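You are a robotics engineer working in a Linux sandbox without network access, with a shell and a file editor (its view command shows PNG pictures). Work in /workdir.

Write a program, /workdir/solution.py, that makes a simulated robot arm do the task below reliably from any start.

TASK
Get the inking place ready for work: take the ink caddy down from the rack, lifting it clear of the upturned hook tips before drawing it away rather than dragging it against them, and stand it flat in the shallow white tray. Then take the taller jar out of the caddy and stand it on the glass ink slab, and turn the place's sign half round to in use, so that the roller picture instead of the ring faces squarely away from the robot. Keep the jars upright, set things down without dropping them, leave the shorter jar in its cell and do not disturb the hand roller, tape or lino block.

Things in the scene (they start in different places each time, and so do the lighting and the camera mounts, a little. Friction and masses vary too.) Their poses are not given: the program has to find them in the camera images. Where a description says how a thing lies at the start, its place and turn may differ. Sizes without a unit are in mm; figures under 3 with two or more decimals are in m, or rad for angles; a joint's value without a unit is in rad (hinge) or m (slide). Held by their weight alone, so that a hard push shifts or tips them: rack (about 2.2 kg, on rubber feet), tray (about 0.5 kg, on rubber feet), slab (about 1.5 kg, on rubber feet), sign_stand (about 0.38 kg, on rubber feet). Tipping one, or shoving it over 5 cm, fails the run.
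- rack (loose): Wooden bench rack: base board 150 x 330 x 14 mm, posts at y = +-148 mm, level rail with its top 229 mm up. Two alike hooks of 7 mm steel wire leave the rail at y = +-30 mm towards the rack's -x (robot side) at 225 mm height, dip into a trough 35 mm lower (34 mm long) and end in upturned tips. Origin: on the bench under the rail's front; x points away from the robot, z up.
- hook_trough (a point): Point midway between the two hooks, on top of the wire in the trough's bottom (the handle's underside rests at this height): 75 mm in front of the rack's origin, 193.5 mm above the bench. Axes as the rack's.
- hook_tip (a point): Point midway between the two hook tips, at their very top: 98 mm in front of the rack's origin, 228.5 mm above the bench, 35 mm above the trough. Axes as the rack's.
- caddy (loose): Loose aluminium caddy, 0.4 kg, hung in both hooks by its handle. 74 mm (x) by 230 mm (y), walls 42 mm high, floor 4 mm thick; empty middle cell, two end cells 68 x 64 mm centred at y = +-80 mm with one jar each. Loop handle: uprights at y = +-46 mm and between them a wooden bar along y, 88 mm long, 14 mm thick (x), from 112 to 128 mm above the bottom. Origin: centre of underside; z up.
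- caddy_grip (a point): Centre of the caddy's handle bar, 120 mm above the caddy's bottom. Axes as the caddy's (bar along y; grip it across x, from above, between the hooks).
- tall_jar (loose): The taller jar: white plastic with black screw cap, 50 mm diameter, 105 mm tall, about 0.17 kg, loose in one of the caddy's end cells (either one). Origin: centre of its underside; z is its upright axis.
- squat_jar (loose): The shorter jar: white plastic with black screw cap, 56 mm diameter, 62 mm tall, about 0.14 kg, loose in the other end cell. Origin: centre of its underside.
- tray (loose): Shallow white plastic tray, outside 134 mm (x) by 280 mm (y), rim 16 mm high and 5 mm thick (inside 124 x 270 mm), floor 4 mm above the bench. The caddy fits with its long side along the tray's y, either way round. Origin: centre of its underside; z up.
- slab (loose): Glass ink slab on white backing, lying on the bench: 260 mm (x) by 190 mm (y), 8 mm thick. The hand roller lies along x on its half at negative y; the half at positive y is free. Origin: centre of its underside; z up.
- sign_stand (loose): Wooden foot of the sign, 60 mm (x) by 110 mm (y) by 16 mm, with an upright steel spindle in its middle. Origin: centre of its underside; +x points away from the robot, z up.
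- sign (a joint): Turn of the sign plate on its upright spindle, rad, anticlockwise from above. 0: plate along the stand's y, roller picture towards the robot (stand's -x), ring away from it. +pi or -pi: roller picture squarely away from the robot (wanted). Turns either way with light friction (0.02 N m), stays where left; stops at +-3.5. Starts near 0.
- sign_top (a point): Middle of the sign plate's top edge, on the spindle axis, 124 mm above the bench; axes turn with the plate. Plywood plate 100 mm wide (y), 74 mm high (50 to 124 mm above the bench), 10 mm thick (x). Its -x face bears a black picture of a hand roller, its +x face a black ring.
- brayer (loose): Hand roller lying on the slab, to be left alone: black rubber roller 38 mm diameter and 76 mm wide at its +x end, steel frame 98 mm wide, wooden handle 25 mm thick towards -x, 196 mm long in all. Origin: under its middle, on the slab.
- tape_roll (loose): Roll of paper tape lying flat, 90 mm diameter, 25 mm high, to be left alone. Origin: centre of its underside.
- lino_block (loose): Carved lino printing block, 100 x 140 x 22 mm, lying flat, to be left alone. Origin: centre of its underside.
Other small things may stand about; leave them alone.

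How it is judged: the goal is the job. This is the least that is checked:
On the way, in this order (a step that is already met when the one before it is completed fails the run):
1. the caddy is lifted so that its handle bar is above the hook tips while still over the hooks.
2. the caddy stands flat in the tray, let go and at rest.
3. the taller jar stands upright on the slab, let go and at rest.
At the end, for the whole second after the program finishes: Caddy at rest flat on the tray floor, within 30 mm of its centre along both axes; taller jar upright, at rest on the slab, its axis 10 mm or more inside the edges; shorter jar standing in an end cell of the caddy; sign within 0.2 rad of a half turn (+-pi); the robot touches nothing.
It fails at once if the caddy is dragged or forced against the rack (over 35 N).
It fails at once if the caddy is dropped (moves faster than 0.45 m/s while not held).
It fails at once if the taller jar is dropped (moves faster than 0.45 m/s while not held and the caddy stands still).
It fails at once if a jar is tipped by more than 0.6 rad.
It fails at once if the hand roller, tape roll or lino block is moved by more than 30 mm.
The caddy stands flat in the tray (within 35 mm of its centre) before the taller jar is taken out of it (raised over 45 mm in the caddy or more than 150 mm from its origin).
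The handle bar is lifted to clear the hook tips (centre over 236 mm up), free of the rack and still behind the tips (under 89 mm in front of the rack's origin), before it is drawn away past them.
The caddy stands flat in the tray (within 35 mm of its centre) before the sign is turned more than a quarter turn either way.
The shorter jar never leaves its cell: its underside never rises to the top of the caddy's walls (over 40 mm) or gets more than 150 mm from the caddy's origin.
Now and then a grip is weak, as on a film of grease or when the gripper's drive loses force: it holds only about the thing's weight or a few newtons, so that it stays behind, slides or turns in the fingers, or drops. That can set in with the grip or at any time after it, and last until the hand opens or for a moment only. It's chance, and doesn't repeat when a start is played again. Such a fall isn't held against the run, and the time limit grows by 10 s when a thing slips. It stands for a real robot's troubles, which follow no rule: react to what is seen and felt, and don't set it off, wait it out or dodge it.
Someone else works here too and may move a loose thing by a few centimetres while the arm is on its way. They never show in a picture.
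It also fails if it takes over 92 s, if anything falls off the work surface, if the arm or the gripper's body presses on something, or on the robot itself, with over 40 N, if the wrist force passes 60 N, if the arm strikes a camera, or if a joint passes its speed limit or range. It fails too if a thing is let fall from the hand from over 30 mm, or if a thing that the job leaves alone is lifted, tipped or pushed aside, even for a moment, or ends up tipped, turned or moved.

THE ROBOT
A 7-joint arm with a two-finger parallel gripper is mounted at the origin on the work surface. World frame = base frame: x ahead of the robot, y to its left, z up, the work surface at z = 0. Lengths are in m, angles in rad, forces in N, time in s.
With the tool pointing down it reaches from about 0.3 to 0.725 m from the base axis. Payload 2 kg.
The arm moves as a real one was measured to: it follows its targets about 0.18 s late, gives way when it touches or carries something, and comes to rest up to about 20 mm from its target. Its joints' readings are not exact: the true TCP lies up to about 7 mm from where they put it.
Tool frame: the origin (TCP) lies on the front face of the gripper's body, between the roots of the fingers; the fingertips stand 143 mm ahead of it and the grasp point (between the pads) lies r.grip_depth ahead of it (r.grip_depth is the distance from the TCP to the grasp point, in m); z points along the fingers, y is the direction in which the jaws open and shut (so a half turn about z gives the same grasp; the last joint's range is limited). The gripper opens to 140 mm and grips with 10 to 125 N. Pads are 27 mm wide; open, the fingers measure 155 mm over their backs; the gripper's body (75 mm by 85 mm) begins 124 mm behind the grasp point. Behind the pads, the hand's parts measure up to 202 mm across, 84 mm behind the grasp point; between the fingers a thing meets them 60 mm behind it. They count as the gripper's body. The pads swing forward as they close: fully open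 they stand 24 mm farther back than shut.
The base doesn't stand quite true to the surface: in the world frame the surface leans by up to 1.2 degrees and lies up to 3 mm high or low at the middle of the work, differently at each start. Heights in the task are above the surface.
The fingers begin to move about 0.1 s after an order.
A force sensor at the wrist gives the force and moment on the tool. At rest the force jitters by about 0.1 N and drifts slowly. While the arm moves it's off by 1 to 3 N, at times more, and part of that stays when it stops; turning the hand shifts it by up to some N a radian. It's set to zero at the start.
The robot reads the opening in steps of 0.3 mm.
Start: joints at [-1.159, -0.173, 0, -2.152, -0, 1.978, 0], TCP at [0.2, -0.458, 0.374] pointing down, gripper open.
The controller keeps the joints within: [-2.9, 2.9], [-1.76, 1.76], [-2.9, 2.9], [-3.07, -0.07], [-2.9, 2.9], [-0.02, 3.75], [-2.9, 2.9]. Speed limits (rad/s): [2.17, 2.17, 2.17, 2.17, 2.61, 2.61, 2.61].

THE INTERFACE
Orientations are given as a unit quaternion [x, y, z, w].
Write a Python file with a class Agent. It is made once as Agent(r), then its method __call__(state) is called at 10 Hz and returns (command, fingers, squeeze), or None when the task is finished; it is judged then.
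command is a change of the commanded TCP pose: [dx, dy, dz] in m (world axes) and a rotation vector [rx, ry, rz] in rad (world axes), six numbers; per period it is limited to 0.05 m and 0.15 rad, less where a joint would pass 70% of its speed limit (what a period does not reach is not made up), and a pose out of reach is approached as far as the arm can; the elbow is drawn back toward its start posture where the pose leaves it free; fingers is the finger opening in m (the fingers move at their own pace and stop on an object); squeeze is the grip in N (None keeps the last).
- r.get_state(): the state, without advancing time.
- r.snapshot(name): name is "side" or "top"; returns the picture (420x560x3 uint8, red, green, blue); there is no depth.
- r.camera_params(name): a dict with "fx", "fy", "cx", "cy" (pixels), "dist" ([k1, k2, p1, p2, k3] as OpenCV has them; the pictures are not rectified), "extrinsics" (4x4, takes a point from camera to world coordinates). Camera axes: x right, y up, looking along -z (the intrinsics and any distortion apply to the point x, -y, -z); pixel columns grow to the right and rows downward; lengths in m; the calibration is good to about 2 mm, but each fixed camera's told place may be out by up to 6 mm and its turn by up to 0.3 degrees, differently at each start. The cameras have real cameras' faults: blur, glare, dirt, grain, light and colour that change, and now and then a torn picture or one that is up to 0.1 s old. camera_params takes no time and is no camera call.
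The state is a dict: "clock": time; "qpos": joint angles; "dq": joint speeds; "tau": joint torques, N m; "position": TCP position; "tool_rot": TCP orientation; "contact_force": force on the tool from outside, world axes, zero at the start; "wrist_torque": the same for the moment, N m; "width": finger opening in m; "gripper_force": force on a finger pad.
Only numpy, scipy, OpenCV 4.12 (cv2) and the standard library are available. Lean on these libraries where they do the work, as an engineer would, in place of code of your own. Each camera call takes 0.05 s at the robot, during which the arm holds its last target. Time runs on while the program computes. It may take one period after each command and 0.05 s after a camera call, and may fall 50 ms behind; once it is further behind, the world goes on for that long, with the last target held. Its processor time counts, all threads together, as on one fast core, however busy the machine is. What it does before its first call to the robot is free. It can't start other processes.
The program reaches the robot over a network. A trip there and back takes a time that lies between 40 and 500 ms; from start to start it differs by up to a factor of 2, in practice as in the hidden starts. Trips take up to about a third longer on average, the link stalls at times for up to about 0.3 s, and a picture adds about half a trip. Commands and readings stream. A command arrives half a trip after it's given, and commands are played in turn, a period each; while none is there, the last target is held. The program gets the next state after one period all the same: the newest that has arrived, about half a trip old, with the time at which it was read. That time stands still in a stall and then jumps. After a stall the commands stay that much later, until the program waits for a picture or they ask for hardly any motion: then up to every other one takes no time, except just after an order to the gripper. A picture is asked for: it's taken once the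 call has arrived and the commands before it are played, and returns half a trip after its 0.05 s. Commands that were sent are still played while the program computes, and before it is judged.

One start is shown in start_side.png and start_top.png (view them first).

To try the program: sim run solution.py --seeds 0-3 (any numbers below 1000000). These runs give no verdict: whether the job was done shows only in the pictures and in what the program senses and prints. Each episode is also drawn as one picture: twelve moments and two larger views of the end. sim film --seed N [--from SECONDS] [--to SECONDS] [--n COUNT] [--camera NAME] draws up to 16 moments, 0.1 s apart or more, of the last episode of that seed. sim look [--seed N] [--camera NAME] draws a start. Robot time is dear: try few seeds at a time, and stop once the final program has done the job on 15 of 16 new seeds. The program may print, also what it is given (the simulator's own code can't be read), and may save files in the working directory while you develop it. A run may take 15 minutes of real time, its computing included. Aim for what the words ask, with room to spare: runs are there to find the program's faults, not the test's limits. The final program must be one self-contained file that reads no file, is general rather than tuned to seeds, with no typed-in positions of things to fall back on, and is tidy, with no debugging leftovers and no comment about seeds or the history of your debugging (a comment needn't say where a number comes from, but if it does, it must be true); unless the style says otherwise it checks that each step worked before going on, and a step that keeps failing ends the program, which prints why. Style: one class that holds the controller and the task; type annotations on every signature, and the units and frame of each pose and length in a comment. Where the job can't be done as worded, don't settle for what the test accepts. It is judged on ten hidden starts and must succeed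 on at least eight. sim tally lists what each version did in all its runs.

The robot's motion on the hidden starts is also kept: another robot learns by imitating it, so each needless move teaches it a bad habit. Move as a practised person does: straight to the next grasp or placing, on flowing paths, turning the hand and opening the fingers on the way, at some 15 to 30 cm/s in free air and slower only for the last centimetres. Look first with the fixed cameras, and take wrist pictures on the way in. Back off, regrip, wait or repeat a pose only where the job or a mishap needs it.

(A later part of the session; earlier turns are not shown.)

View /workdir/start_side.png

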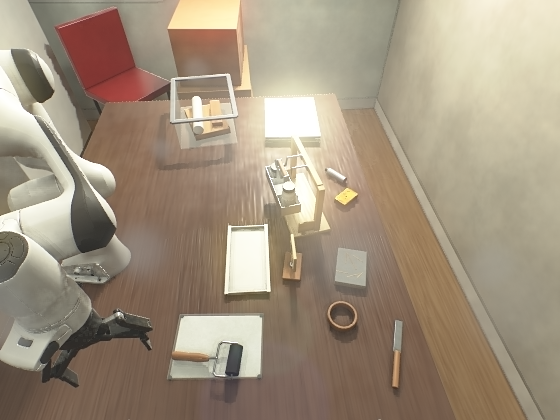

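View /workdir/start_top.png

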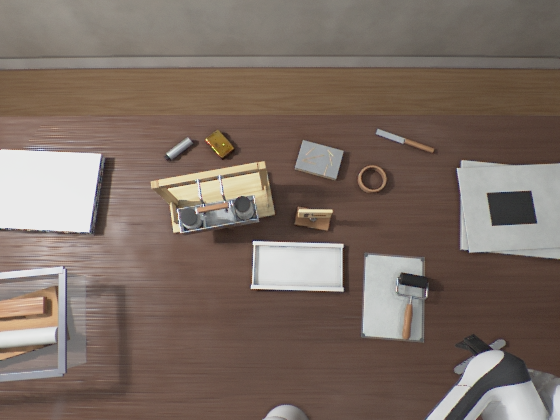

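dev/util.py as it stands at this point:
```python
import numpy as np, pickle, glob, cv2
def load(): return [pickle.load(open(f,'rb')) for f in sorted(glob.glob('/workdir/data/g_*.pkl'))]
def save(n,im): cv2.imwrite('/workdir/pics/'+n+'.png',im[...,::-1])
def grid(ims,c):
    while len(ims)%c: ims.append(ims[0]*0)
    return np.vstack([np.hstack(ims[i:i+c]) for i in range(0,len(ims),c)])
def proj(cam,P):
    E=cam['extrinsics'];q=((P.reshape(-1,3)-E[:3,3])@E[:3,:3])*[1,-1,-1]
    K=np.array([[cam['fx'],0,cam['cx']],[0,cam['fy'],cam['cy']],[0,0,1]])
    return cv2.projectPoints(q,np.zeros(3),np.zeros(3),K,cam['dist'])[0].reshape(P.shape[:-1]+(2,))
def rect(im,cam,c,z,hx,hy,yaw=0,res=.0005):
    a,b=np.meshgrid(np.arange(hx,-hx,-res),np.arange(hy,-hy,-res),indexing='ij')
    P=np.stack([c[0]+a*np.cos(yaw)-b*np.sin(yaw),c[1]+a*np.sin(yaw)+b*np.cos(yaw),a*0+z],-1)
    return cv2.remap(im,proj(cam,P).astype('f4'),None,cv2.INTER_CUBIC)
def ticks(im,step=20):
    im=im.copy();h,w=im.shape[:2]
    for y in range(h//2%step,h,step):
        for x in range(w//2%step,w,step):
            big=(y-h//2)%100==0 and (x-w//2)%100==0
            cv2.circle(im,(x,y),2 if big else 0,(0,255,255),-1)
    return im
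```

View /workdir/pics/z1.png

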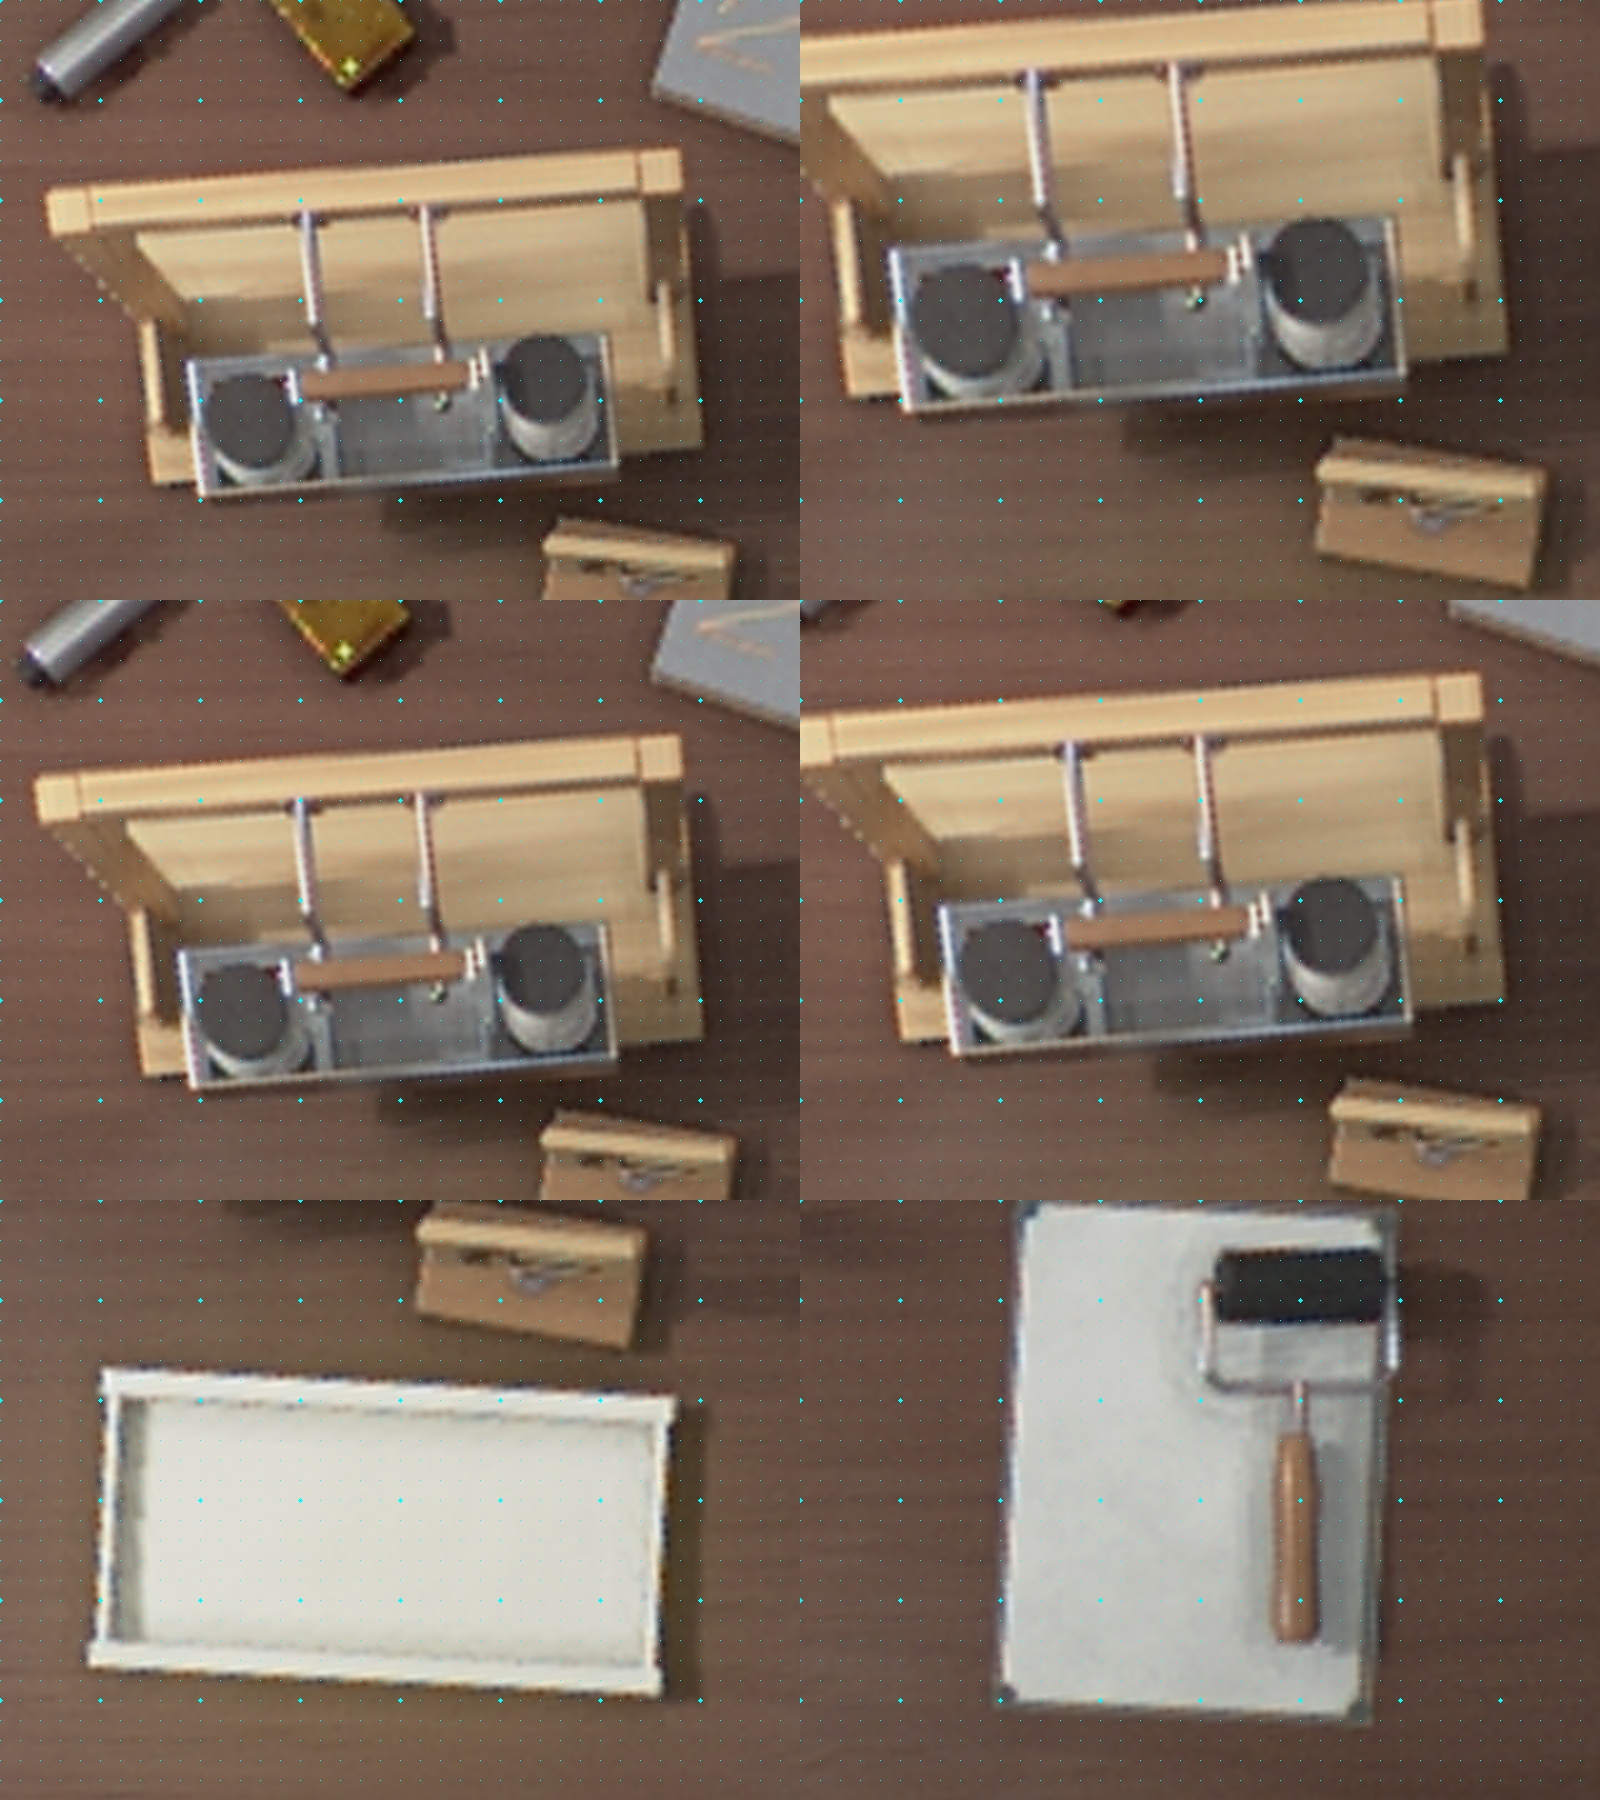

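```bash
cd /workdir/dev; cat > vis.py <<'E'
from __future__ import annotations

from typing import Any, Callable, Generator, Iterable, Sequence

import cv2
import numpy as np
from scipy.optimize import least_squares
from scipy.spatial.transform import Rotation

cv2.setNumThreads(1)

Array = np.ndarray
View = dict[str, Any]
UP = np.array([0.0, 0.0, 1.0])

# Colour mixes (red, green, blue) in which a face stands out from what surrounds it.
BRIGHT, DARK, WOOD, ORANGE, METAL = range(5)
MIXES = np.float32([[.33, .34, .33], [-.33, -.34, -.33], [.7, .5, -.6], [1, -.6, -.4], [-.7, 0, 1]])


def rectangle(x0: float, x1: float, half_y: float, z: float, mix: int, step: float = 0.012) -> Array:
    """Outline of a level face as rows of (point, inward normal, colour mix); m, own frame."""
    xs = np.linspace(x0, x1, 2 * max(2, round((x1 - x0) / step)) + 1)[1::2]
    ys = np.linspace(-half_y, half_y, 2 * max(2, round(2 * half_y / step)) + 1)[1::2]
    rows = [[x, y, z, n, 0, 0, mix] for x, n in ((x0, 1), (x1, -1)) for y in ys]
    rows += [[x, -n * half_y, z, 0, n, 0, mix] for n in (1, -1) for x in xs]
    return np.array(rows)


def disc(radius: float, z: float, mix: int) -> Array:
    """Outline of a level disc, in the same form as `rectangle`."""
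    angles = np.arange(24) * np.pi / 12
    return np.array([[radius * c, radius * s, z, -c, -s, 0, mix] for c, s in zip(np.cos(angles), np.sin(angles))])


OUTLINES = {
    "rack": np.vstack([rectangle(0, .022, .159, .229, WOOD, .009), rectangle(-.085, .065, .165, .014, WOOD)]),
    "caddy": np.vstack([rectangle(-.007, .007, .043, .128, ORANGE, .005), rectangle(-.037, .037, .115, .042, METAL)]),
    "tall": disc(.0215, .105, DARK),
    "squat": disc(.0245, .062, DARK),
    "tray": rectangle(-.074, .074, .140, .016, BRIGHT),
    "slab": rectangle(-.125, .125, .090, .006, BRIGHT),
    "roller": np.vstack([rectangle(.060, .098, .038, .025, DARK), rectangle(-.098, .005, .012, .015, ORANGE)]),
    "stand": rectangle(-.030, .030, .055, .016, WOOD, .007),
    "sign": rectangle(-.005, .005, .050, .124, BRIGHT, .005),
}
SOLIDS = {
    "rack": [(0, .022, -.159, .159, .2, .229), (0, .022, .137, .159, 0, .229), (0, .022, -.159, -.137, 0, .229),
             (-.06, 0, .142, .154, 0, .07), (-.06, 0, -.154, -.142, 0, .07)],
    "caddy": [(-.037, .037, -.115, .115, 0, .042), (-.007, .007, -.048, .048, .112, .128),
              (-.009, .009, .044, .048, 0, .128), (-.009, .009, -.048, -.044, 0, .128)],
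    "tall": [(-.021, .021, -.021, .021, 0, .105)],
    "squat": [(-.024, .024, -.024, .024, 0, .062)],
    "roller": [(.06, .098, -.049, .049, 0, .025), (-.098, .005, -.012, .012, 0, .015)],
    "sign": [(-.005, .005, -.05, .05, .05, .124)],
}


def spin(yaw: float) -> Array:
    c, s = np.cos(yaw), np.sin(yaw)
    return np.array([[c, -s, 0], [s, c, 0], [0, 0, 1]])


def place(pose: Array, local: Sequence[float] | Array) -> Array:
    return np.asarray(local) @ spin(pose[3]).T + pose[:3]


def pinhole(params: dict) -> Array:
    k = np.array([[params["fx"], 0, params["cx"]], [0, params["fy"], params["cy"]], [0, 0, 1]])
    return k


def projection(params, error=np.zeros(6), bench=np.zeros(3)):
    pose = np.array(params["extrinsics"], float)
    rot = (cv2.Rodrigues(error[3:])[0] @ pose[:3, :3]) * [1, -1, -1]
    b = bench_frame(bench)
    return pinhole(params) @ np.c_[rot.T, -rot.T @ (pose[:3, 3] + error[:3])] @ b


def bench_frame(bench):
    frame = np.eye(4)
    frame[:3, :3] = cv2.Rodrigues(np.array([bench[0], bench[1], 0.0]))[0]
    mid = np.array([0.5, 0, 0])
    frame[:3, 3] = mid - frame[:3, :3] @ mid + bench[2] * UP
    return frame


def project(matrix: Array, points: Array) -> Array:
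    q = points @ matrix[:, :3].T + matrix[:, 3]
    return q[..., :2] / q[..., 2:]


def make_view(params, image, matrix):
    im = cv2.undistort(image, pinhole(params), np.asarray(params["dist"], float)).astype(np.float32)
    return {"image": cv2.GaussianBlur(im, (0, 0), 0.6), "matrix": matrix}


def eye(matrix):
    return -np.linalg.solve(matrix[:, :3], matrix[:, 3])


def visible(view, points, scene):
    centre = eye(view["matrix"])
    px = project(view["matrix"], points)
    seen = np.all((px > 4) & (px < np.array(view["image"].shape[1::-1]) - 5), axis=1)
    for name, pose in scene.items():
        if name not in SOLIDS:
            continue
        boxes = np.array(SOLIDS[name])
        start = (points - pose[:3]) @ spin(pose[3])
        ray = (centre - points) @ spin(pose[3]) + 1e-9
        a = (boxes[:, None, 0::2] - start) / ray
        b = (boxes[:, None, 1::2] - start) / ray
        enter, leave = np.minimum(a, b).max(2), np.maximum(a, b).min(2)
        seen &= ~np.any((leave > enter) & (leave > 0.004), axis=0)
    return seen


def search(views, outline, centre, reach, yaws, cell=0.004):
    """Score volume over (yaw, x, y)."""
    n = np.ceil(np.asarray(reach) / cell).astype(int)
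    pad = int(np.linalg.norm(outline[:, :2], axis=1).max() / cell) + 2
    size = 2 * n + 1
    origin = centre[:2] - (n + pad) * cell
    total = np.zeros((len(yaws), *size), np.float32)
    for view in views:
        fields = {}
        for z, mix in {(r[2], r[6]) for r in outline}:
            plane = np.array([[0, cell, origin[0]], [cell, 0, origin[1]], [0, 0, z + centre[2]], [0, 0, 1]])
            flat = cv2.warpPerspective(view["image"], view["matrix"] @ plane, tuple(int(v) for v in size[::-1] + 2 * pad),
                                       flags=cv2.INTER_LINEAR | cv2.WARP_INVERSE_MAP, borderMode=cv2.BORDER_REPLICATE) @ MIXES[int(mix)]
            gx, gy = cv2.Sobel(flat, -1, 0, 1), cv2.Sobel(flat, -1, 1, 0)
            strength = cv2.magnitude(gx, gy)
            scale = cv2.magnitude(strength, cv2.blur(strength, (25, 25)) + 8)
            fields[z, mix] = gx / scale, gy / scale
        for k, yaw in enumerate(yaws):
            cells = np.round(outline[:, :3] @ spin(yaw).T / cell).astype(int)[:, :2] + pad
            normals = outline[:, 3:6] @ spin(yaw).T
            score = np.zeros(size, np.float32)
            along = {}
            for row, (i, j), normal in zip(outline.tolist(), cells.tolist(), normals.tolist()):
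                key = tuple(row[2:])
                if key not in along:
                    gx, gy = fields[row[2], row[6]]
                    along[key] = cv2.addWeighted(gx, normal[0], gy, normal[1], 0)
                score += along[key][i:i + size[0], j:j + size[1]]
            total[k] += cv2.dilate(score, np.ones((3, 3))) * .5 + score * .5
    return total / len(outline) / len(views), centre[:2] - n * cell, cell


def peaks(volume, origin, cell, yaws, z, count):
    best, which = volume.max(0), volume.argmax(0)
    found = []
    for _ in range(count):
        i, j = np.unravel_index(best.argmax(), best.shape)
        found.append((np.array([origin[0] + i * cell, origin[1] + j * cell, z, yaws[which[i, j]]]), best[i, j]))
        cv2.circle(best, (int(j), int(i)), 6, -1, -1)
    return found


def match(view, outline, pose, seen, span):
    """Look across each outline point for the picture's edge."""
    rows = outline[seen]
    points = place(pose, rows[:, :3])
    inward = rows[:, 3:6] @ spin(pose[3]).T
    px = project(view["matrix"], points)
    tangent = project(view["matrix"], points + 1e-3 * np.cross(inward, UP)) - px
    normal = tangent[:, ::-1] * [1, -1] / np.linalg.norm(tangent, axis=1, keepdims=True)
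    normal *= np.sign(np.sum(normal * (project(view["matrix"], points + 1e-3 * inward) - px), 1))[:, None]
    steps = np.arange(-8, 8.1, 0.5)
    grid = (px[:, None] + steps[:, None] * normal[:, None]).astype(np.float32)
    profile = np.einsum("nsc,nc->ns", cv2.remap(view["image"], grid, None, cv2.INTER_LINEAR, borderMode=cv2.BORDER_REPLICATE), MIXES[rows[:, 6].astype(int)])
    slope, steps = profile[:, 2:] - profile[:, :-2], steps[1:-1]
    slope = slope / (np.median(np.abs(slope), axis=1, keepdims=True) * 1.5 + 2)
    weighted = slope * np.exp(-0.5 * (steps / span) ** 2)
    k = weighted.argmax(1).clip(2, len(steps) - 3)
    near = k[:, None] + np.arange(-2, 3)
    mass = np.take_along_axis(slope, near, 1).clip(0) ** 2 + 1e-9
    shift = (mass * steps[near]).sum(1) / mass.sum(1)
    top = weighted.max(1).clip(0)
    at = slope[:, len(steps) // 2]
    return {"local": rows[:, :3], "normal": normal, "target": px + shift[:, None] * normal,
            "weight": top / np.hypot(top, 1.5), "score": at / np.hypot(at, 1.0), "shift": shift, "rows": rows}


def misfit(matrix, m, pose):
    return np.sum((project(matrix, place(pose, m["local"])) - m["target"]) * m["normal"], 1) * m["weight"]


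def solve(residual, x, prior, steps=2):
    """Gauss-Newton."""
    for _ in range(steps):
        r = residual(x)
        jac = np.stack([(residual(x + 1e-5 * e) - r) / 1e-5 for e in np.eye(len(x))], 1)
        w = 1 / (1 + (r / 0.6) ** 2)
        x = x - np.linalg.solve(jac.T @ (jac * w[:, None]) + np.diag(prior ** -2.), jac.T @ (w * r) + x / prior ** 2)
    return x


def refine(views, name, pose, scene, spans=(3, 2, 1.2)):
    outline = OUTLINES[name]
    scene = {**scene, name: pose}
    seen = [visible(v, place(pose, outline[:, :3]), scene) for v in views]
    pairs = [(v, s) for v, s in zip(views, seen) if s.sum() > 3]
    if not pairs:
        return pose, 0.0
    free = np.eye(4)[[0, 1, 3]]
    for span in spans:
        ms = [(v["matrix"], match(v, outline, pose, s, span)) for v, s in pairs]
        pose = pose + solve(lambda x: np.concatenate([misfit(p, m, pose + x @ free) for p, m in ms]), np.zeros(3), np.array([.005, .005, .05])) @ free
    return pose, float(np.concatenate([match(v, outline, pose, s, 1)["score"] for v, s in pairs]).mean())
E
cat > t1.py <<'E'
from util import *
from vis import *
import time
D=load();out=[];R=[]
def draw(v,scene,k=2):
    im=cv2.resize(v['image'].clip(0,255).astype('u1'),None,fx=k,fy=k,interpolation=cv2.INTER_CUBIC)
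    for n,p in scene.items():
        P=place(p,OUTLINES[n][:,:3]);s=visible(v,P,scene)
        for q in project(v['matrix'],P[s]): cv2.circle(im,tuple(np.round((q+.5)*k-.5).astype(int).tolist()),0 if k<3 else 1,(0,255,0),-1)
    return im
if __name__=='__main__':
  for i,d in enumerate(D):
    t=time.process_time()
    V=[make_view(d['cam'][n],d['im'][n][0],projection(d['cam'][n])) for n in('top','side')]
    sc={};txt=''
    for n in('rack','tray','slab','stand'):
        yaws=np.arange(-.72,.73,.06)
        o=OUTLINES[n] if n!='stand' else np.vstack([OUTLINES[n],OUTLINES['sign']])
        pk=peaks(*search(V,o,np.array([.55,0,0]),(.28,.55),yaws),yaws,0,2)
        sc[n]=pk[0][0];txt+=' %s %s %.2f/%.2f'%(n,np.round(sc[n][[0,1,3]],2),pk[0][1],pk[1][1])
    print(i,txt,'%.2f'%(time.process_time()-t))
    out.append(draw(V[0],sc,1)[100:400,70:470]);R.append(sc)
  save('z1',grid(out,4));pickle.dump(R,open('coarse.pkl','wb'))
E
OMP_NUM_THREADS=1 python3 t1.py
```

View /workdir/pics/z1.png

```text
0  rack [ 0.58  0.36 -0.12] 0.50/0.43 tray [ 0.44 -0.01 -0.06] 0.79/0.52 slab [ 0.44 -0.4   0.  ] 0.88/0.51 stand [ 0.61  0.03 -0.42] 0.65/0.43 0.54
1  rack [ 0.67  0.21 -0.12] 0.43/0.39 tray [ 0.46  0.07 -0.06] 0.90/0.64 slab [ 0.39 -0.24  0.06] 0.91/0.50 stand [ 0.66 -0.08  0.3 ] 0.75/0.48 0.47
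2  rack [0.66 0.28 0.18] 0.53/0.47 tray [ 0.41  0.07 -0.06] 0.90/0.60 slab [ 0.55 -0.25  0.12] 0.74/0.54 stand [ 0.71  0.02 -0.36] 0.53/0.39 0.52
3  rack [0.7  0.16 0.06] 0.65/0.52 tray [ 0.42  0.11 -0.06] 0.93/0.64 slab [ 0.42 -0.3  -0.06] 0.88/0.53 stand [ 0.54  0.03 -0.12] 0.72/0.48 0.55
4  rack [ 0.64  0.26 -0.12] 0.50/0.38 tray [0.42 0.16 0.  ] 0.92/0.67 slab [ 0.62 -0.28 -0.06] 0.88/0.51 stand [ 0.63 -0.01  0.72] 0.70/0.43 0.58
5  rack [ 0.57  0.42 -0.06] 0.51/0.45 tray [ 0.48  0.05 -0.12] 0.94/0.66 slab [ 0.54 -0.4  -0.12] 0.89/0.56 stand [ 0.65 -0.01 -0.12] 0.86/0.51 0.53
6  rack [0.61 0.35 0.  ] 0.56/0.47 tray [0.47 0.01 0.  ] 0.79/0.55 slab [ 0.39 -0.26  0.  ] 0.85/0.51 stand [ 0.63 -0.1  -0.18] 0.81/0.54 0.57
7  rack [ 0.57  0.33 -0.06] 0.52/0.44 tray [0.38 0.18 0.12] 0.85/0.65 slab [ 0.47 -0.38 -0.12] 0.89/0.50 stand [ 0.56 -0.1  -0.54] 0.65/0.43 0.51
8  rack [0.65 0.27 0.12] 0.45/0.36 tray [0.43 0.07 0.  ] 0.94/0.64 slab [ 0.46 -0.28 -0.06] 0.87/0.48 stand [ 0.69 -0.1  -0.6 ] 0.73/0.44 0.47
9  rack [0.61 0.34 0.12] 0.35/0.27 tray [0.44 0.07 0.06] 0.80/0.50 slab [ 0.38 -0.35  0.12] 0.86/0.50 stand [ 0.58 -0.22 -0.42] 0.68/0.42 0.48
10  rack [ 0.68  0.29 -0.06] 0.51/0.40 tray [0.48 0.14 0.12] 0.87/0.67 slab [ 0.43 -0.18  0.12] 0.88/0.49 stand [ 0.68 -0.15 -0.36] 0.73/0.47 0.42
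11  rack [ 0.65  0.29 -0.12] 0.37/0.33 tray [ 0.46 -0.04  0.  ] 0.92/0.58 slab [ 0.41 -0.41  0.  ] 0.84/0.53 stand [ 0.68 -0.02 -0.48] 0.55/0.37 0.54
12  rack [ 0.6   0.26 -0.06] 0.52/0.43 tray [ 0.39  0.18 -0.06] 0.83/0.52 slab [ 0.41 -0.29  0.06] 0.87/0.48 stand [ 0.56 -0.12  0.18] 0.78/0.52 0.43
13  rack [0.44 0.04 0.  ] 0.45/0.42 tray [0.43 0.02 0.  ] 0.81/0.49 slab [ 0.51 -0.35  0.  ] 0.84/0.49 stand [ 0.61 -0.15  0.18] 0.62/0.45 0.49
14  rack [ 0.64  0.2  -0.12] 0.56/0.48 tray [0.42 0.15 0.12] 0.92/0.62 slab [ 0.58 -0.26  0.12] 0.86/0.58 stand [ 0.59 -0.06 -0.06] 0.77/0.50 0.48
15  rack [0.63 0.32 0.18] 0.41/0.40 tray [ 0.43  0.16 -0.06] 0.87/0.63 slab [ 0.55 -0.15  0.  ] 0.79/0.51 stand [0.69 0.   0.36] 0.61/0.51 0.51
```

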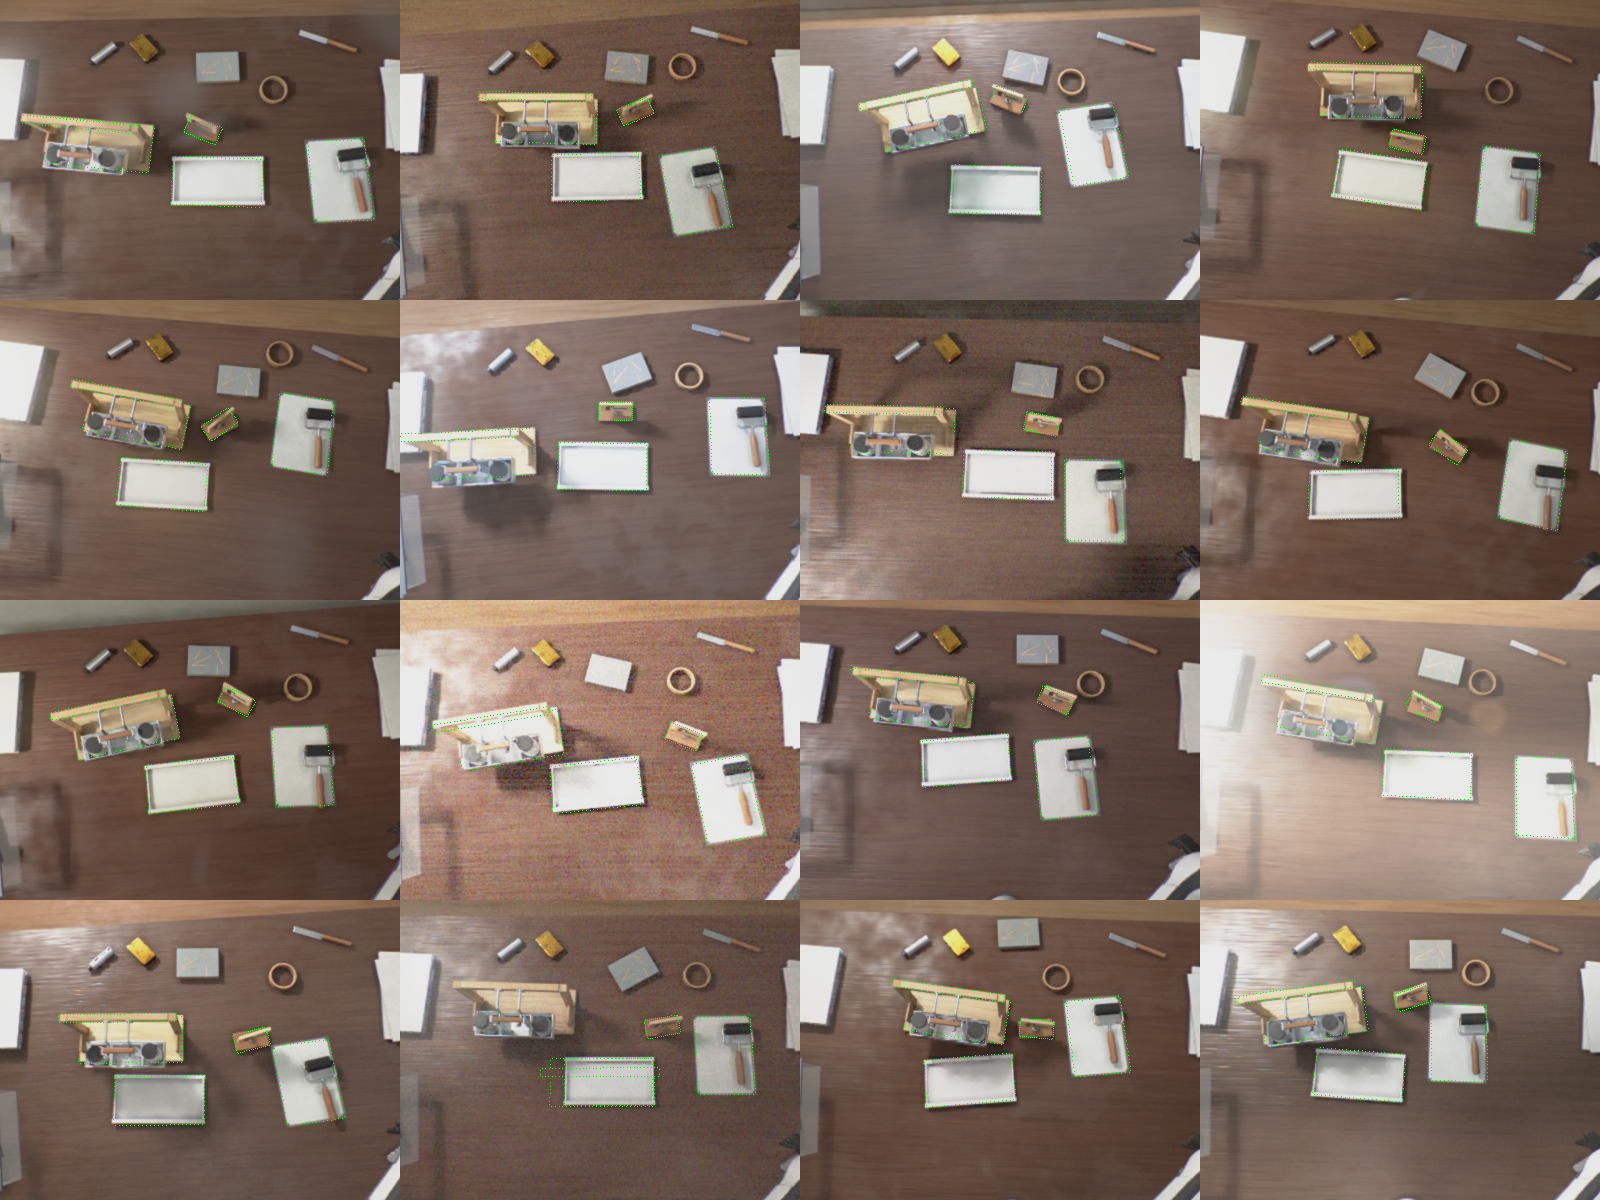

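```bash
cd /workdir/dev; cat >> vis.py <<'E'


def calibrate(views, params, scene, names, calib, spans=(3, 2, 1.2)):
    free = np.eye(4)[[0, 1, 3]]
    prior = np.r_[([.003] * 3 + [.0025] * 3) * 2, .01, .01, .002, [.02, .02, .2] * len(names)]
    prior[:15] *= .35
    for span in spans:
        ms = [{n: match(v, OUTLINES[n], scene[n], visible(v, place(scene[n], OUTLINES[n][:, :3]), scene), span) for n in names} for v in views]
        def matrices(x):
            return [projection(p, x[6 * i:6 * i + 6], x[12:15]) for i, p in enumerate(params)]
        def residual(x):
            return np.concatenate([misfit(p, m[n], scene[n] + x[15 + 3 * k:18 + 3 * k] @ free) for p, m in zip(matrices(x), ms) for k, n in enumerate(names)])
        x = solve(residual, np.r_[calib, np.zeros(3 * len(names))], prior)
        calib = x[:15]
        for v, p in zip(views, matrices(x)):
            v["matrix"] = p
        for k, n in enumerate(names):
            scene[n] = scene[n] + x[15 + 3 * k:18 + 3 * k] @ free
    return calib
E
cat > t2.py <<'E'
from t1 import *
from collections import defaultdict
np.set_printoptions(precision=3,suppress=True,linewidth=200)
ALL=[];st=defaultdict(list)
for i,d in enumerate(D):
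    t=time.process_time()
    PR=[d['cam'][n] for n in('top','side')]
    V=[make_view(d['cam'][n],d['im'][n][0],projection(d['cam'][n])) for n in('top','side')]
    sc={};txt='';yaws=np.arange(-.72,.73,.06);cal=np.zeros(15)
    for n in('tray','slab','rack','stand'):
        o=OUTLINES[n] if n!='stand' else np.vstack([OUTLINES[n],OUTLINES['sign']])
        if n=='rack': o=np.vstack([o,rectangle(-.082,-.068,.043,.2095,ORANGE,.005)])
        pk=peaks(*search(V,o,np.array([.55,0,0]),(.28,.55),yaws),yaws,0,2)
        sc[n]=pk[0][0];txt+=' %s %.2f/%.2f'%(n,pk[0][1],pk[1][1])
        if n=='slab':cal=calibrate(V,PR,sc,list(sc),cal,(4,2))
    sc['caddy']=np.r_[place(sc['rack'],[-.075,0,.0815]),sc['rack'][3]]
    sc['sign']=sc['stand'].copy()
    y=sc['sign'][3]+np.arange(-.4,.41,.05)
    sc['sign']=peaks(*search(V,OUTLINES['sign'],sc['sign'],(.004,.004),y,.002),y,0,1)[0][0]
    cal=calibrate(V,PR,sc,list(sc),cal)
    res={}
    for s in(1,-1):
        for n,q in(('tall',s),('squat',-s)):
            p=np.r_[place(sc['caddy'],[0,q*.08,.004]),0]
            p=peaks(*search(V,OUTLINES[n],p,(.01,.008),[0],.002),[0],p[2],1)[0][0]
            res[n,s]=refine(V,n,p,sc,(1.5,1))
    s=max((1,-1),key=lambda s:res['tall',s][1]+res['squat',s][1])
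    for n in('tall','squat'):sc[n]=res[n,s][0]
    loc=lambda a,b:np.r_[(sc[a][:3]-sc[b][:3])@spin(sc[b][3])*1000,sc[a][3]-sc[b][3]][[0,1,3]]
    print(i,txt,'%.2f'%(time.process_time()-t),s,np.array([v[1] for v in res.values()]).round(2),loc('caddy','rack'),loc('sign','stand'),loc('tall','caddy')[:2].round(),(cal*1000).round().astype(int))
    ALL.append((V,sc,s))
    for c,v in enumerate(V):
        for n in sc:
            o=OUTLINES[n];m=match(v,o,sc[n],visible(v,place(sc[n],o[:,:3]),sc),1.5)
            for r,sh,w,q in zip(m['rows'],m['shift'],m['weight'],m['score']):
                st[(n,c)+((r[2],int(r[3]),int(r[4])) if n not in('tall','squat') else ())].append((sh,w,q))
for k in sorted(st):
    a=np.array(st[k]);print(k,len(a),'shift %.2f sd %.2f w %.2f score %.2f'%(np.median(a[:,0]),a[:,0].std(),a[:,1].mean(),a[:,2].mean()))
pickle.dump(ALL,open('all.pkl','wb'))
E
OMP_NUM_THREADS=1 python3 t2.py
```

```text
0  tray 0.79/0.52 slab 0.88/0.51 rack 0.57/0.45 stand 0.71/0.45 0.88 1 [-0.04  0.65  0.05  0.34] [-72.511   4.364  -0.006] [ 0.732  0.209 -0.189] [ 2. 73.] [-2 -1  0 -1  1  1  2  1 -1  0 -1 -2 13  3  0]
1  tray 0.90/0.64 slab 0.91/0.50 rack 0.50/0.37 stand 0.75/0.48 0.70 -1 [0.13 0.54 0.4  0.53] [-75.838   2.947  -0.015] [-0.797 -0.376  0.093] [ -8. -87.] [ 0  0  0  0  0  1  0  0  0  0  0 -1  9 -2  0]
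2  tray 0.90/0.60 slab 0.74/0.54 rack 0.65/0.51 stand 0.72/0.43 0.78 -1 [0.48 0.65 0.58 0.76] [-78.048  -0.257  -0.002] [-0.718  0.604  0.058] [ -0. -80.] [ 1 -3  0 -3 -1 -1 -1  3  1  2  0  1  3 10  0]
3  tray 0.93/0.64 slab 0.88/0.53 rack 0.52/0.41 stand 0.72/0.45 0.80 1 [0.4  0.57 0.31 0.28] [-78.251   0.633  -0.006] [-1.392 -0.472  0.085] [-11.  73.] [ 0  0  0 -1  0  0  0  0  1  1  1  0  5 -7 -1]
4  tray 0.92/0.67 slab 0.88/0.51 rack 0.40/0.30 stand 0.69/0.43 0.77 -1 [0.03 0.37 0.58 0.48] [-74.304   0.537  -0.007] [1.223 1.091 0.223] [ -6. -87.] [ 0  0  0  0  0  1  0  0 -1 -1  0 -1  7  7  0]
5  tray 0.94/0.66 slab 0.89/0.56 rack 0.48/0.39 stand 0.86/0.53 0.92 1 [0.56 0.62 0.54 0.11] [-79.46   -1.576  -0.009] [-0.399 -0.614  0.004] [-5. 75.] [ 0  0  0 -1  0  2  0  0 -1 -1  0 -2 10  1  1]
6  tray 0.79/0.55 slab 0.85/0.51 rack 0.62/0.51 stand 0.86/0.55 0.92 -1 [0.33 0.55 0.6  0.44] [-71.752   1.47    0.003] [ 0.673  0.503 -0.033] [  1. -82.] [ 1  1  0  1 -1  0 -1 -1 -1 -1  0  1  2  4  1]
7  tray 0.85/0.65 slab 0.89/0.50 rack 0.49/0.37 stand 0.64/0.43 0.94 -1 [0.17 0.16 0.53 0.15] [-77.099   3.714  -0.007] [-0.342 -0.596 -0.245] [ 10. -88.] [-1  0  1 -1  0  0  1  0 -1 -1  0 -1 12 -3  0]
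8  tray 0.94/0.64 slab 0.87/0.48 rack 0.55/0.38 stand 0.74/0.44 0.77 1 [0.36 0.72 0.54 0.32] [-72.824  -0.212   0.002] [ 0.335  0.369 -0.185] [-8. 70.] [ 0 -1  0 -1  0  0  0  1  1  1  0 -1  4  4  0]
9  tray 0.80/0.50 slab 0.86/0.50 rack 0.53/0.38 stand 0.85/0.56 0.78 -1 [0.13 0.63 0.43 0.42] [-74.92    3.545   0.009] [ 0.46   1.236 -0.01 ] [ -2. -82.] [-3  0 -1  0  2  1  3  0  0  0 -2 -2  1  5  1]
10  tray 0.87/0.67 slab 0.88/0.49 rack 0.54/0.42 stand 0.77/0.47 0.76 1 [0.55 0.68 0.34 0.24] [-75.733  -1.551  -0.004] [1.471 0.202 0.177] [-5. 68.] [ 0  1  0  1  0  1  0 -1 -1 -2  0 -1  7  6  1]
11  tray 0.92/0.58 slab 0.84/0.53 rack 0.35/0.29 stand 0.60/0.37 0.85 1 [0.35 0.57 0.34 0.29] [-78.287   4.462  -0.001] [-0.792  0.529 -0.198] [ 0. 76.] [ 2  0  0  0 -2  0 -2  0 -1  0  1  1  4 -1  0]
12  tray 0.83/0.52 slab 0.87/0.48 rack 0.62/0.51 stand 0.84/0.57 0.74 -1 [0.33 0.6  0.67 0.71] [-76.541  -1.036  -0.003] [-0.994  2.579  0.143] [ -1. -81.] [-1 -1  0 -1  1  1  1  1  0  0 -1 -2  3 -4  0]
13  tray 0.81/0.49 slab 0.84/0.49 rack 0.48/0.38 stand 0.79/0.52 0.70 -1 [0.29 0.52 0.56 0.51] [-79.345   4.265  -0.008] [1.377 0.664 0.127] [ -9. -89.] [-2 -1  0 -1  2  0  2  1 -1  0 -2 -1  6  8  0]
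14  tray 0.92/0.62 slab 0.86/0.58 rack 0.62/0.47 stand 0.78/0.51 0.71 1 [0.57 0.55 0.47 0.22] [-75.467  -3.571  -0.005] [-0.533 -0.662 -0.212] [-3. 75.] [ 0 -1  0 -1  0  0  0  1  0  1  0  0  9  4  0]
15  tray 0.87/0.63 slab 0.79/0.51 rack 0.52/0.39 stand 0.63/0.52 0.83 1 [0.18 0.6  0.39 0.33] [-75.554   1.286  -0.004] [-0.862  1.689  0.249] [11. 83.] [ 0 -2  0 -2  0  0  0  2  1  2  0  0  1 -1 -1]
('caddy', 0, np.float64(0.042), -1, 0) 285 shift -0.40 sd 0.96 w 0.72 score 0.68
('caddy', 0, np.float64(0.042), 0, -1) 64 shift -0.43 sd 0.50 w 0.84 score 0.87
('caddy', 0, np.float64(0.042), 0, 1) 96 shift -0.24 sd 0.67 w 0.78 score 0.81
('caddy', 0, np.float64(0.042), 1, 0) 304 shift -0.15 sd 0.50 w 0.88 score 0.91
('caddy', 0, np.float64(0.128), -1, 0) 272 shift 0.03 sd 0.38 w 0.66 score 0.78
('caddy', 0, np.float64(0.128), 0, -1) 48 shift 0.27 sd 0.30 w 0.86 score 0.91
('caddy', 0, np.float64(0.128), 0, 1) 48 shift -0.02 sd 0.36 w 0.88 score 0.93
('caddy', 0, np.float64(0.128), 1, 0) 272 shift -0.07 sd 0.33 w 0.76 score 0.86
('caddy', 1, np.float64(0.042), -1, 0) 291 shift -0.54 sd 0.84 w 0.73 score 0.60
('caddy', 1, np.float64(0.042), 0, -1) 36 shift -1.00 sd 0.75 w 0.67 score 0.27
('caddy', 1, np.float64(0.042), 0, 1) 96 shift -0.01 sd 0.47 w 0.77 score 0.80
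('caddy', 1, np.float64(0.042), 1, 0) 303 shift -0.23 sd 0.40 w 0.88 score 0.85
('caddy', 1, np.float64(0.128), -1, 0) 272 shift -0.11 sd 1.35 w 0.44 score 0.39
('caddy', 1, np.float64(0.128), 0, -1) 48 shift 0.60 sd 0.49 w 0.53 score 0.37
('caddy', 1, np.float64(0.128), 0, 1) 48 shift -0.02 sd 0.34 w 0.76 score 0.82
('caddy', 1, np.float64(0.128), 1, 0) 272 shift -0.13 sd 1.40 w 0.44 score 0.33
('rack', 0, np.float64(0.014), -1, 0) 55 shift 0.16 sd 0.25 w 0.97 score 0.98
('rack', 0, np.float64(0.014), 0, -1) 40 shift 0.01 sd 0.32 w 0.85 score 0.89
('rack', 0, np.float64(0.014), 0, 1) 208 shift 0.01 sd 0.23 w 0.91 score 0.95
('rack', 0, np.float64(0.014), 1, 0) 98 shift -0.13 sd 0.42 w 0.93 score 0.94
('rack', 0, np.float64(0.229), -1, 0) 560 shift 0.09 sd 0.29 w 0.94 score 0.96
('rack', 0, np.float64(0.229), 0, -1) 32 shift 0.22 sd 0.50 w 0.88 score 0.90
('rack', 0, np.float64(0.229), 0, 1) 32 shift 0.29 sd 0.53 w 0.89 score 0.85
('rack', 0, np.float64(0.229), 1, 0) 560 shift 0.67 sd 0.57 w 0.85 score 0.66
('rack', 1, np.float64(0.014), -1, 0) 378 shift 0.27 sd 0.44 w 0.91 score 0.91
('rack', 1, np.float64(0.014), 0, -1) 40 shift -0.10 sd 0.57 w 0.86 score 0.87
('rack', 1, np.float64(0.014), 0, 1) 201 shift -0.06 sd 0.55 w 0.88 score 0.88
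('rack', 1, np.float64(0.014), 1, 0) 158 shift 0.02 sd 0.58 w 0.85 score 0.85
('rack', 1, np.float64(0.229), -1, 0) 560 shift 0.23 sd 0.91 w 0.64 score 0.58
('rack', 1, np.float64(0.229), 0, -1) 32 shift 0.43 sd 0.80 w 0.36 score 0.34
('rack', 1, np.float64(0.229), 0, 1) 32 shift -0.31 sd 0.35 w 0.91 score 0.93
('rack', 1, np.float64(0.229), 1, 0) 560 shift 0.12 sd 0.83 w 0.75 score 0.69
('sign', 0, np.float64(0.124), -1, 0) 320 shift -0.06 sd 0.20 w 0.89 score 0.94
('sign', 0, np.float64(0.124), 0, -1) 32 shift 0.07 sd 0.41 w 0.93 score 0.94
('sign', 0, np.float64(0.124), 0, 1) 32 shift -0.19 sd 0.23 w 0.98 score 0.99
('sign', 0, np.float64(0.124), 1, 0) 320 shift -0.15 sd 0.53 w 0.73 score 0.81
('sign', 1, np.float64(0.124), -1, 0) 320 shift 0.01 sd 0.52 w 0.89 score 0.91
('sign', 1, np.float64(0.124), 0, -1) 32 shift -0.09 sd 0.20 w 0.94 score 0.97
('sign', 1, np.float64(0.124), 0, 1) 32 shift 0.24 sd 0.24 w 0.95 score 0.97
('sign', 1, np.float64(0.124), 1, 0) 320 shift 0.04 sd 0.30 w 0.83 score 0.88
('slab', 0, np.float64(0.006), -1, 0) 240 shift 0.02 sd 0.38 w 0.95 score 0.97
('slab', 0, np.float64(0.006), 0, -1) 336 shift -0.32 sd 0.68 w 0.99 score 0.98
('slab', 0, np.float64(0.006), 0, 1) 336 shift 0.06 sd 1.15 w 0.81 score 0.64
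('slab', 0, np.float64(0.006), 1, 0) 240 shift -0.11 sd 0.47 w 0.96 score 0.97
('slab', 1, np.float64(0.006), -1, 0) 240 shift -0.05 sd 0.46 w 0.96 score 0.96
('slab', 1, np.float64(0.006), 0, -1) 336 shift 0.17 sd 0.47 w 0.98 score 0.98
('slab', 1, np.float64(0.006), 0, 1) 336 shift -0.17 sd 0.46 w 0.92 score 0.93
('slab', 1, np.float64(0.006), 1, 0) 240 shift 0.08 sd 0.61 w 0.93 score 0.91
('squat', 0) 364 shift 0.06 sd 0.71 w 0.85 score 0.84
('squat', 1) 326 shift -0.34 sd 1.73 w 0.56 score 0.27
('stand', 0, np.float64(0.016), -1, 0) 133 shift 0.28 sd 0.42 w 0.84 score 0.90
('stand', 0, np.float64(0.016), 0, -1) 133 shift 0.26 sd 0.20 w 0.94 score 0.97
('stand', 0, np.float64(0.016), 0, 1) 117 shift 0.02 sd 0.29 w 0.92 score 0.95
('stand', 0, np.float64(0.016), 1, 0) 256 shift 0.05 sd 0.26 w 0.90 score 0.94
('stand', 1, np.float64(0.016), -1, 0) 224 shift 0.17 sd 0.39 w 0.85 score 0.87
('stand', 1, np.float64(0.016), 0, -1) 85 shift 0.01 sd 0.50 w 0.86 score 0.87
('stand', 1, np.float64(0.016), 0, 1) 144 shift 0.27 sd 0.21 w 0.92 score 0.96
('stand', 1, np.float64(0.016), 1, 0) 236 shift 0.26 sd 0.35 w 0.83 score 0.85
('tall', 0) 373 shift -0.40 sd 1.30 w 0.78 score 0.65
('tall', 1) 355 shift -0.40 sd 1.74 w 0.58 score 0.27
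('tray', 0, np.float64(0.016), -1, 0) 368 shift -0.22 sd 0.16 w 0.96 score 0.98
('tray', 0, np.float64(0.016), 0, -1) 192 shift -0.11 sd 0.34 w 0.96 score 0.98
('tray', 0, np.float64(0.016), 0, 1) 192 shift -0.44 sd 0.39 w 0.99 score 0.99
('tray', 0, np.float64(0.016), 1, 0) 368 shift -0.12 sd 0.15 w 0.98 score 0.99
('tray', 1, np.float64(0.016), -1, 0) 366 shift -0.07 sd 0.18 w 0.98 score 0.98
('tray', 1, np.float64(0.016), 0, -1) 192 shift -0.56 sd 0.52 w 0.94 score 0.74
('tray', 1, np.float64(0.016), 0, 1) 192 shift 0.04 sd 0.28 w 0.98 score 0.99
('tray', 1, np.float64(0.016), 1, 0) 368 shift -0.20 sd 0.20 w 0.97 score 0.99
```

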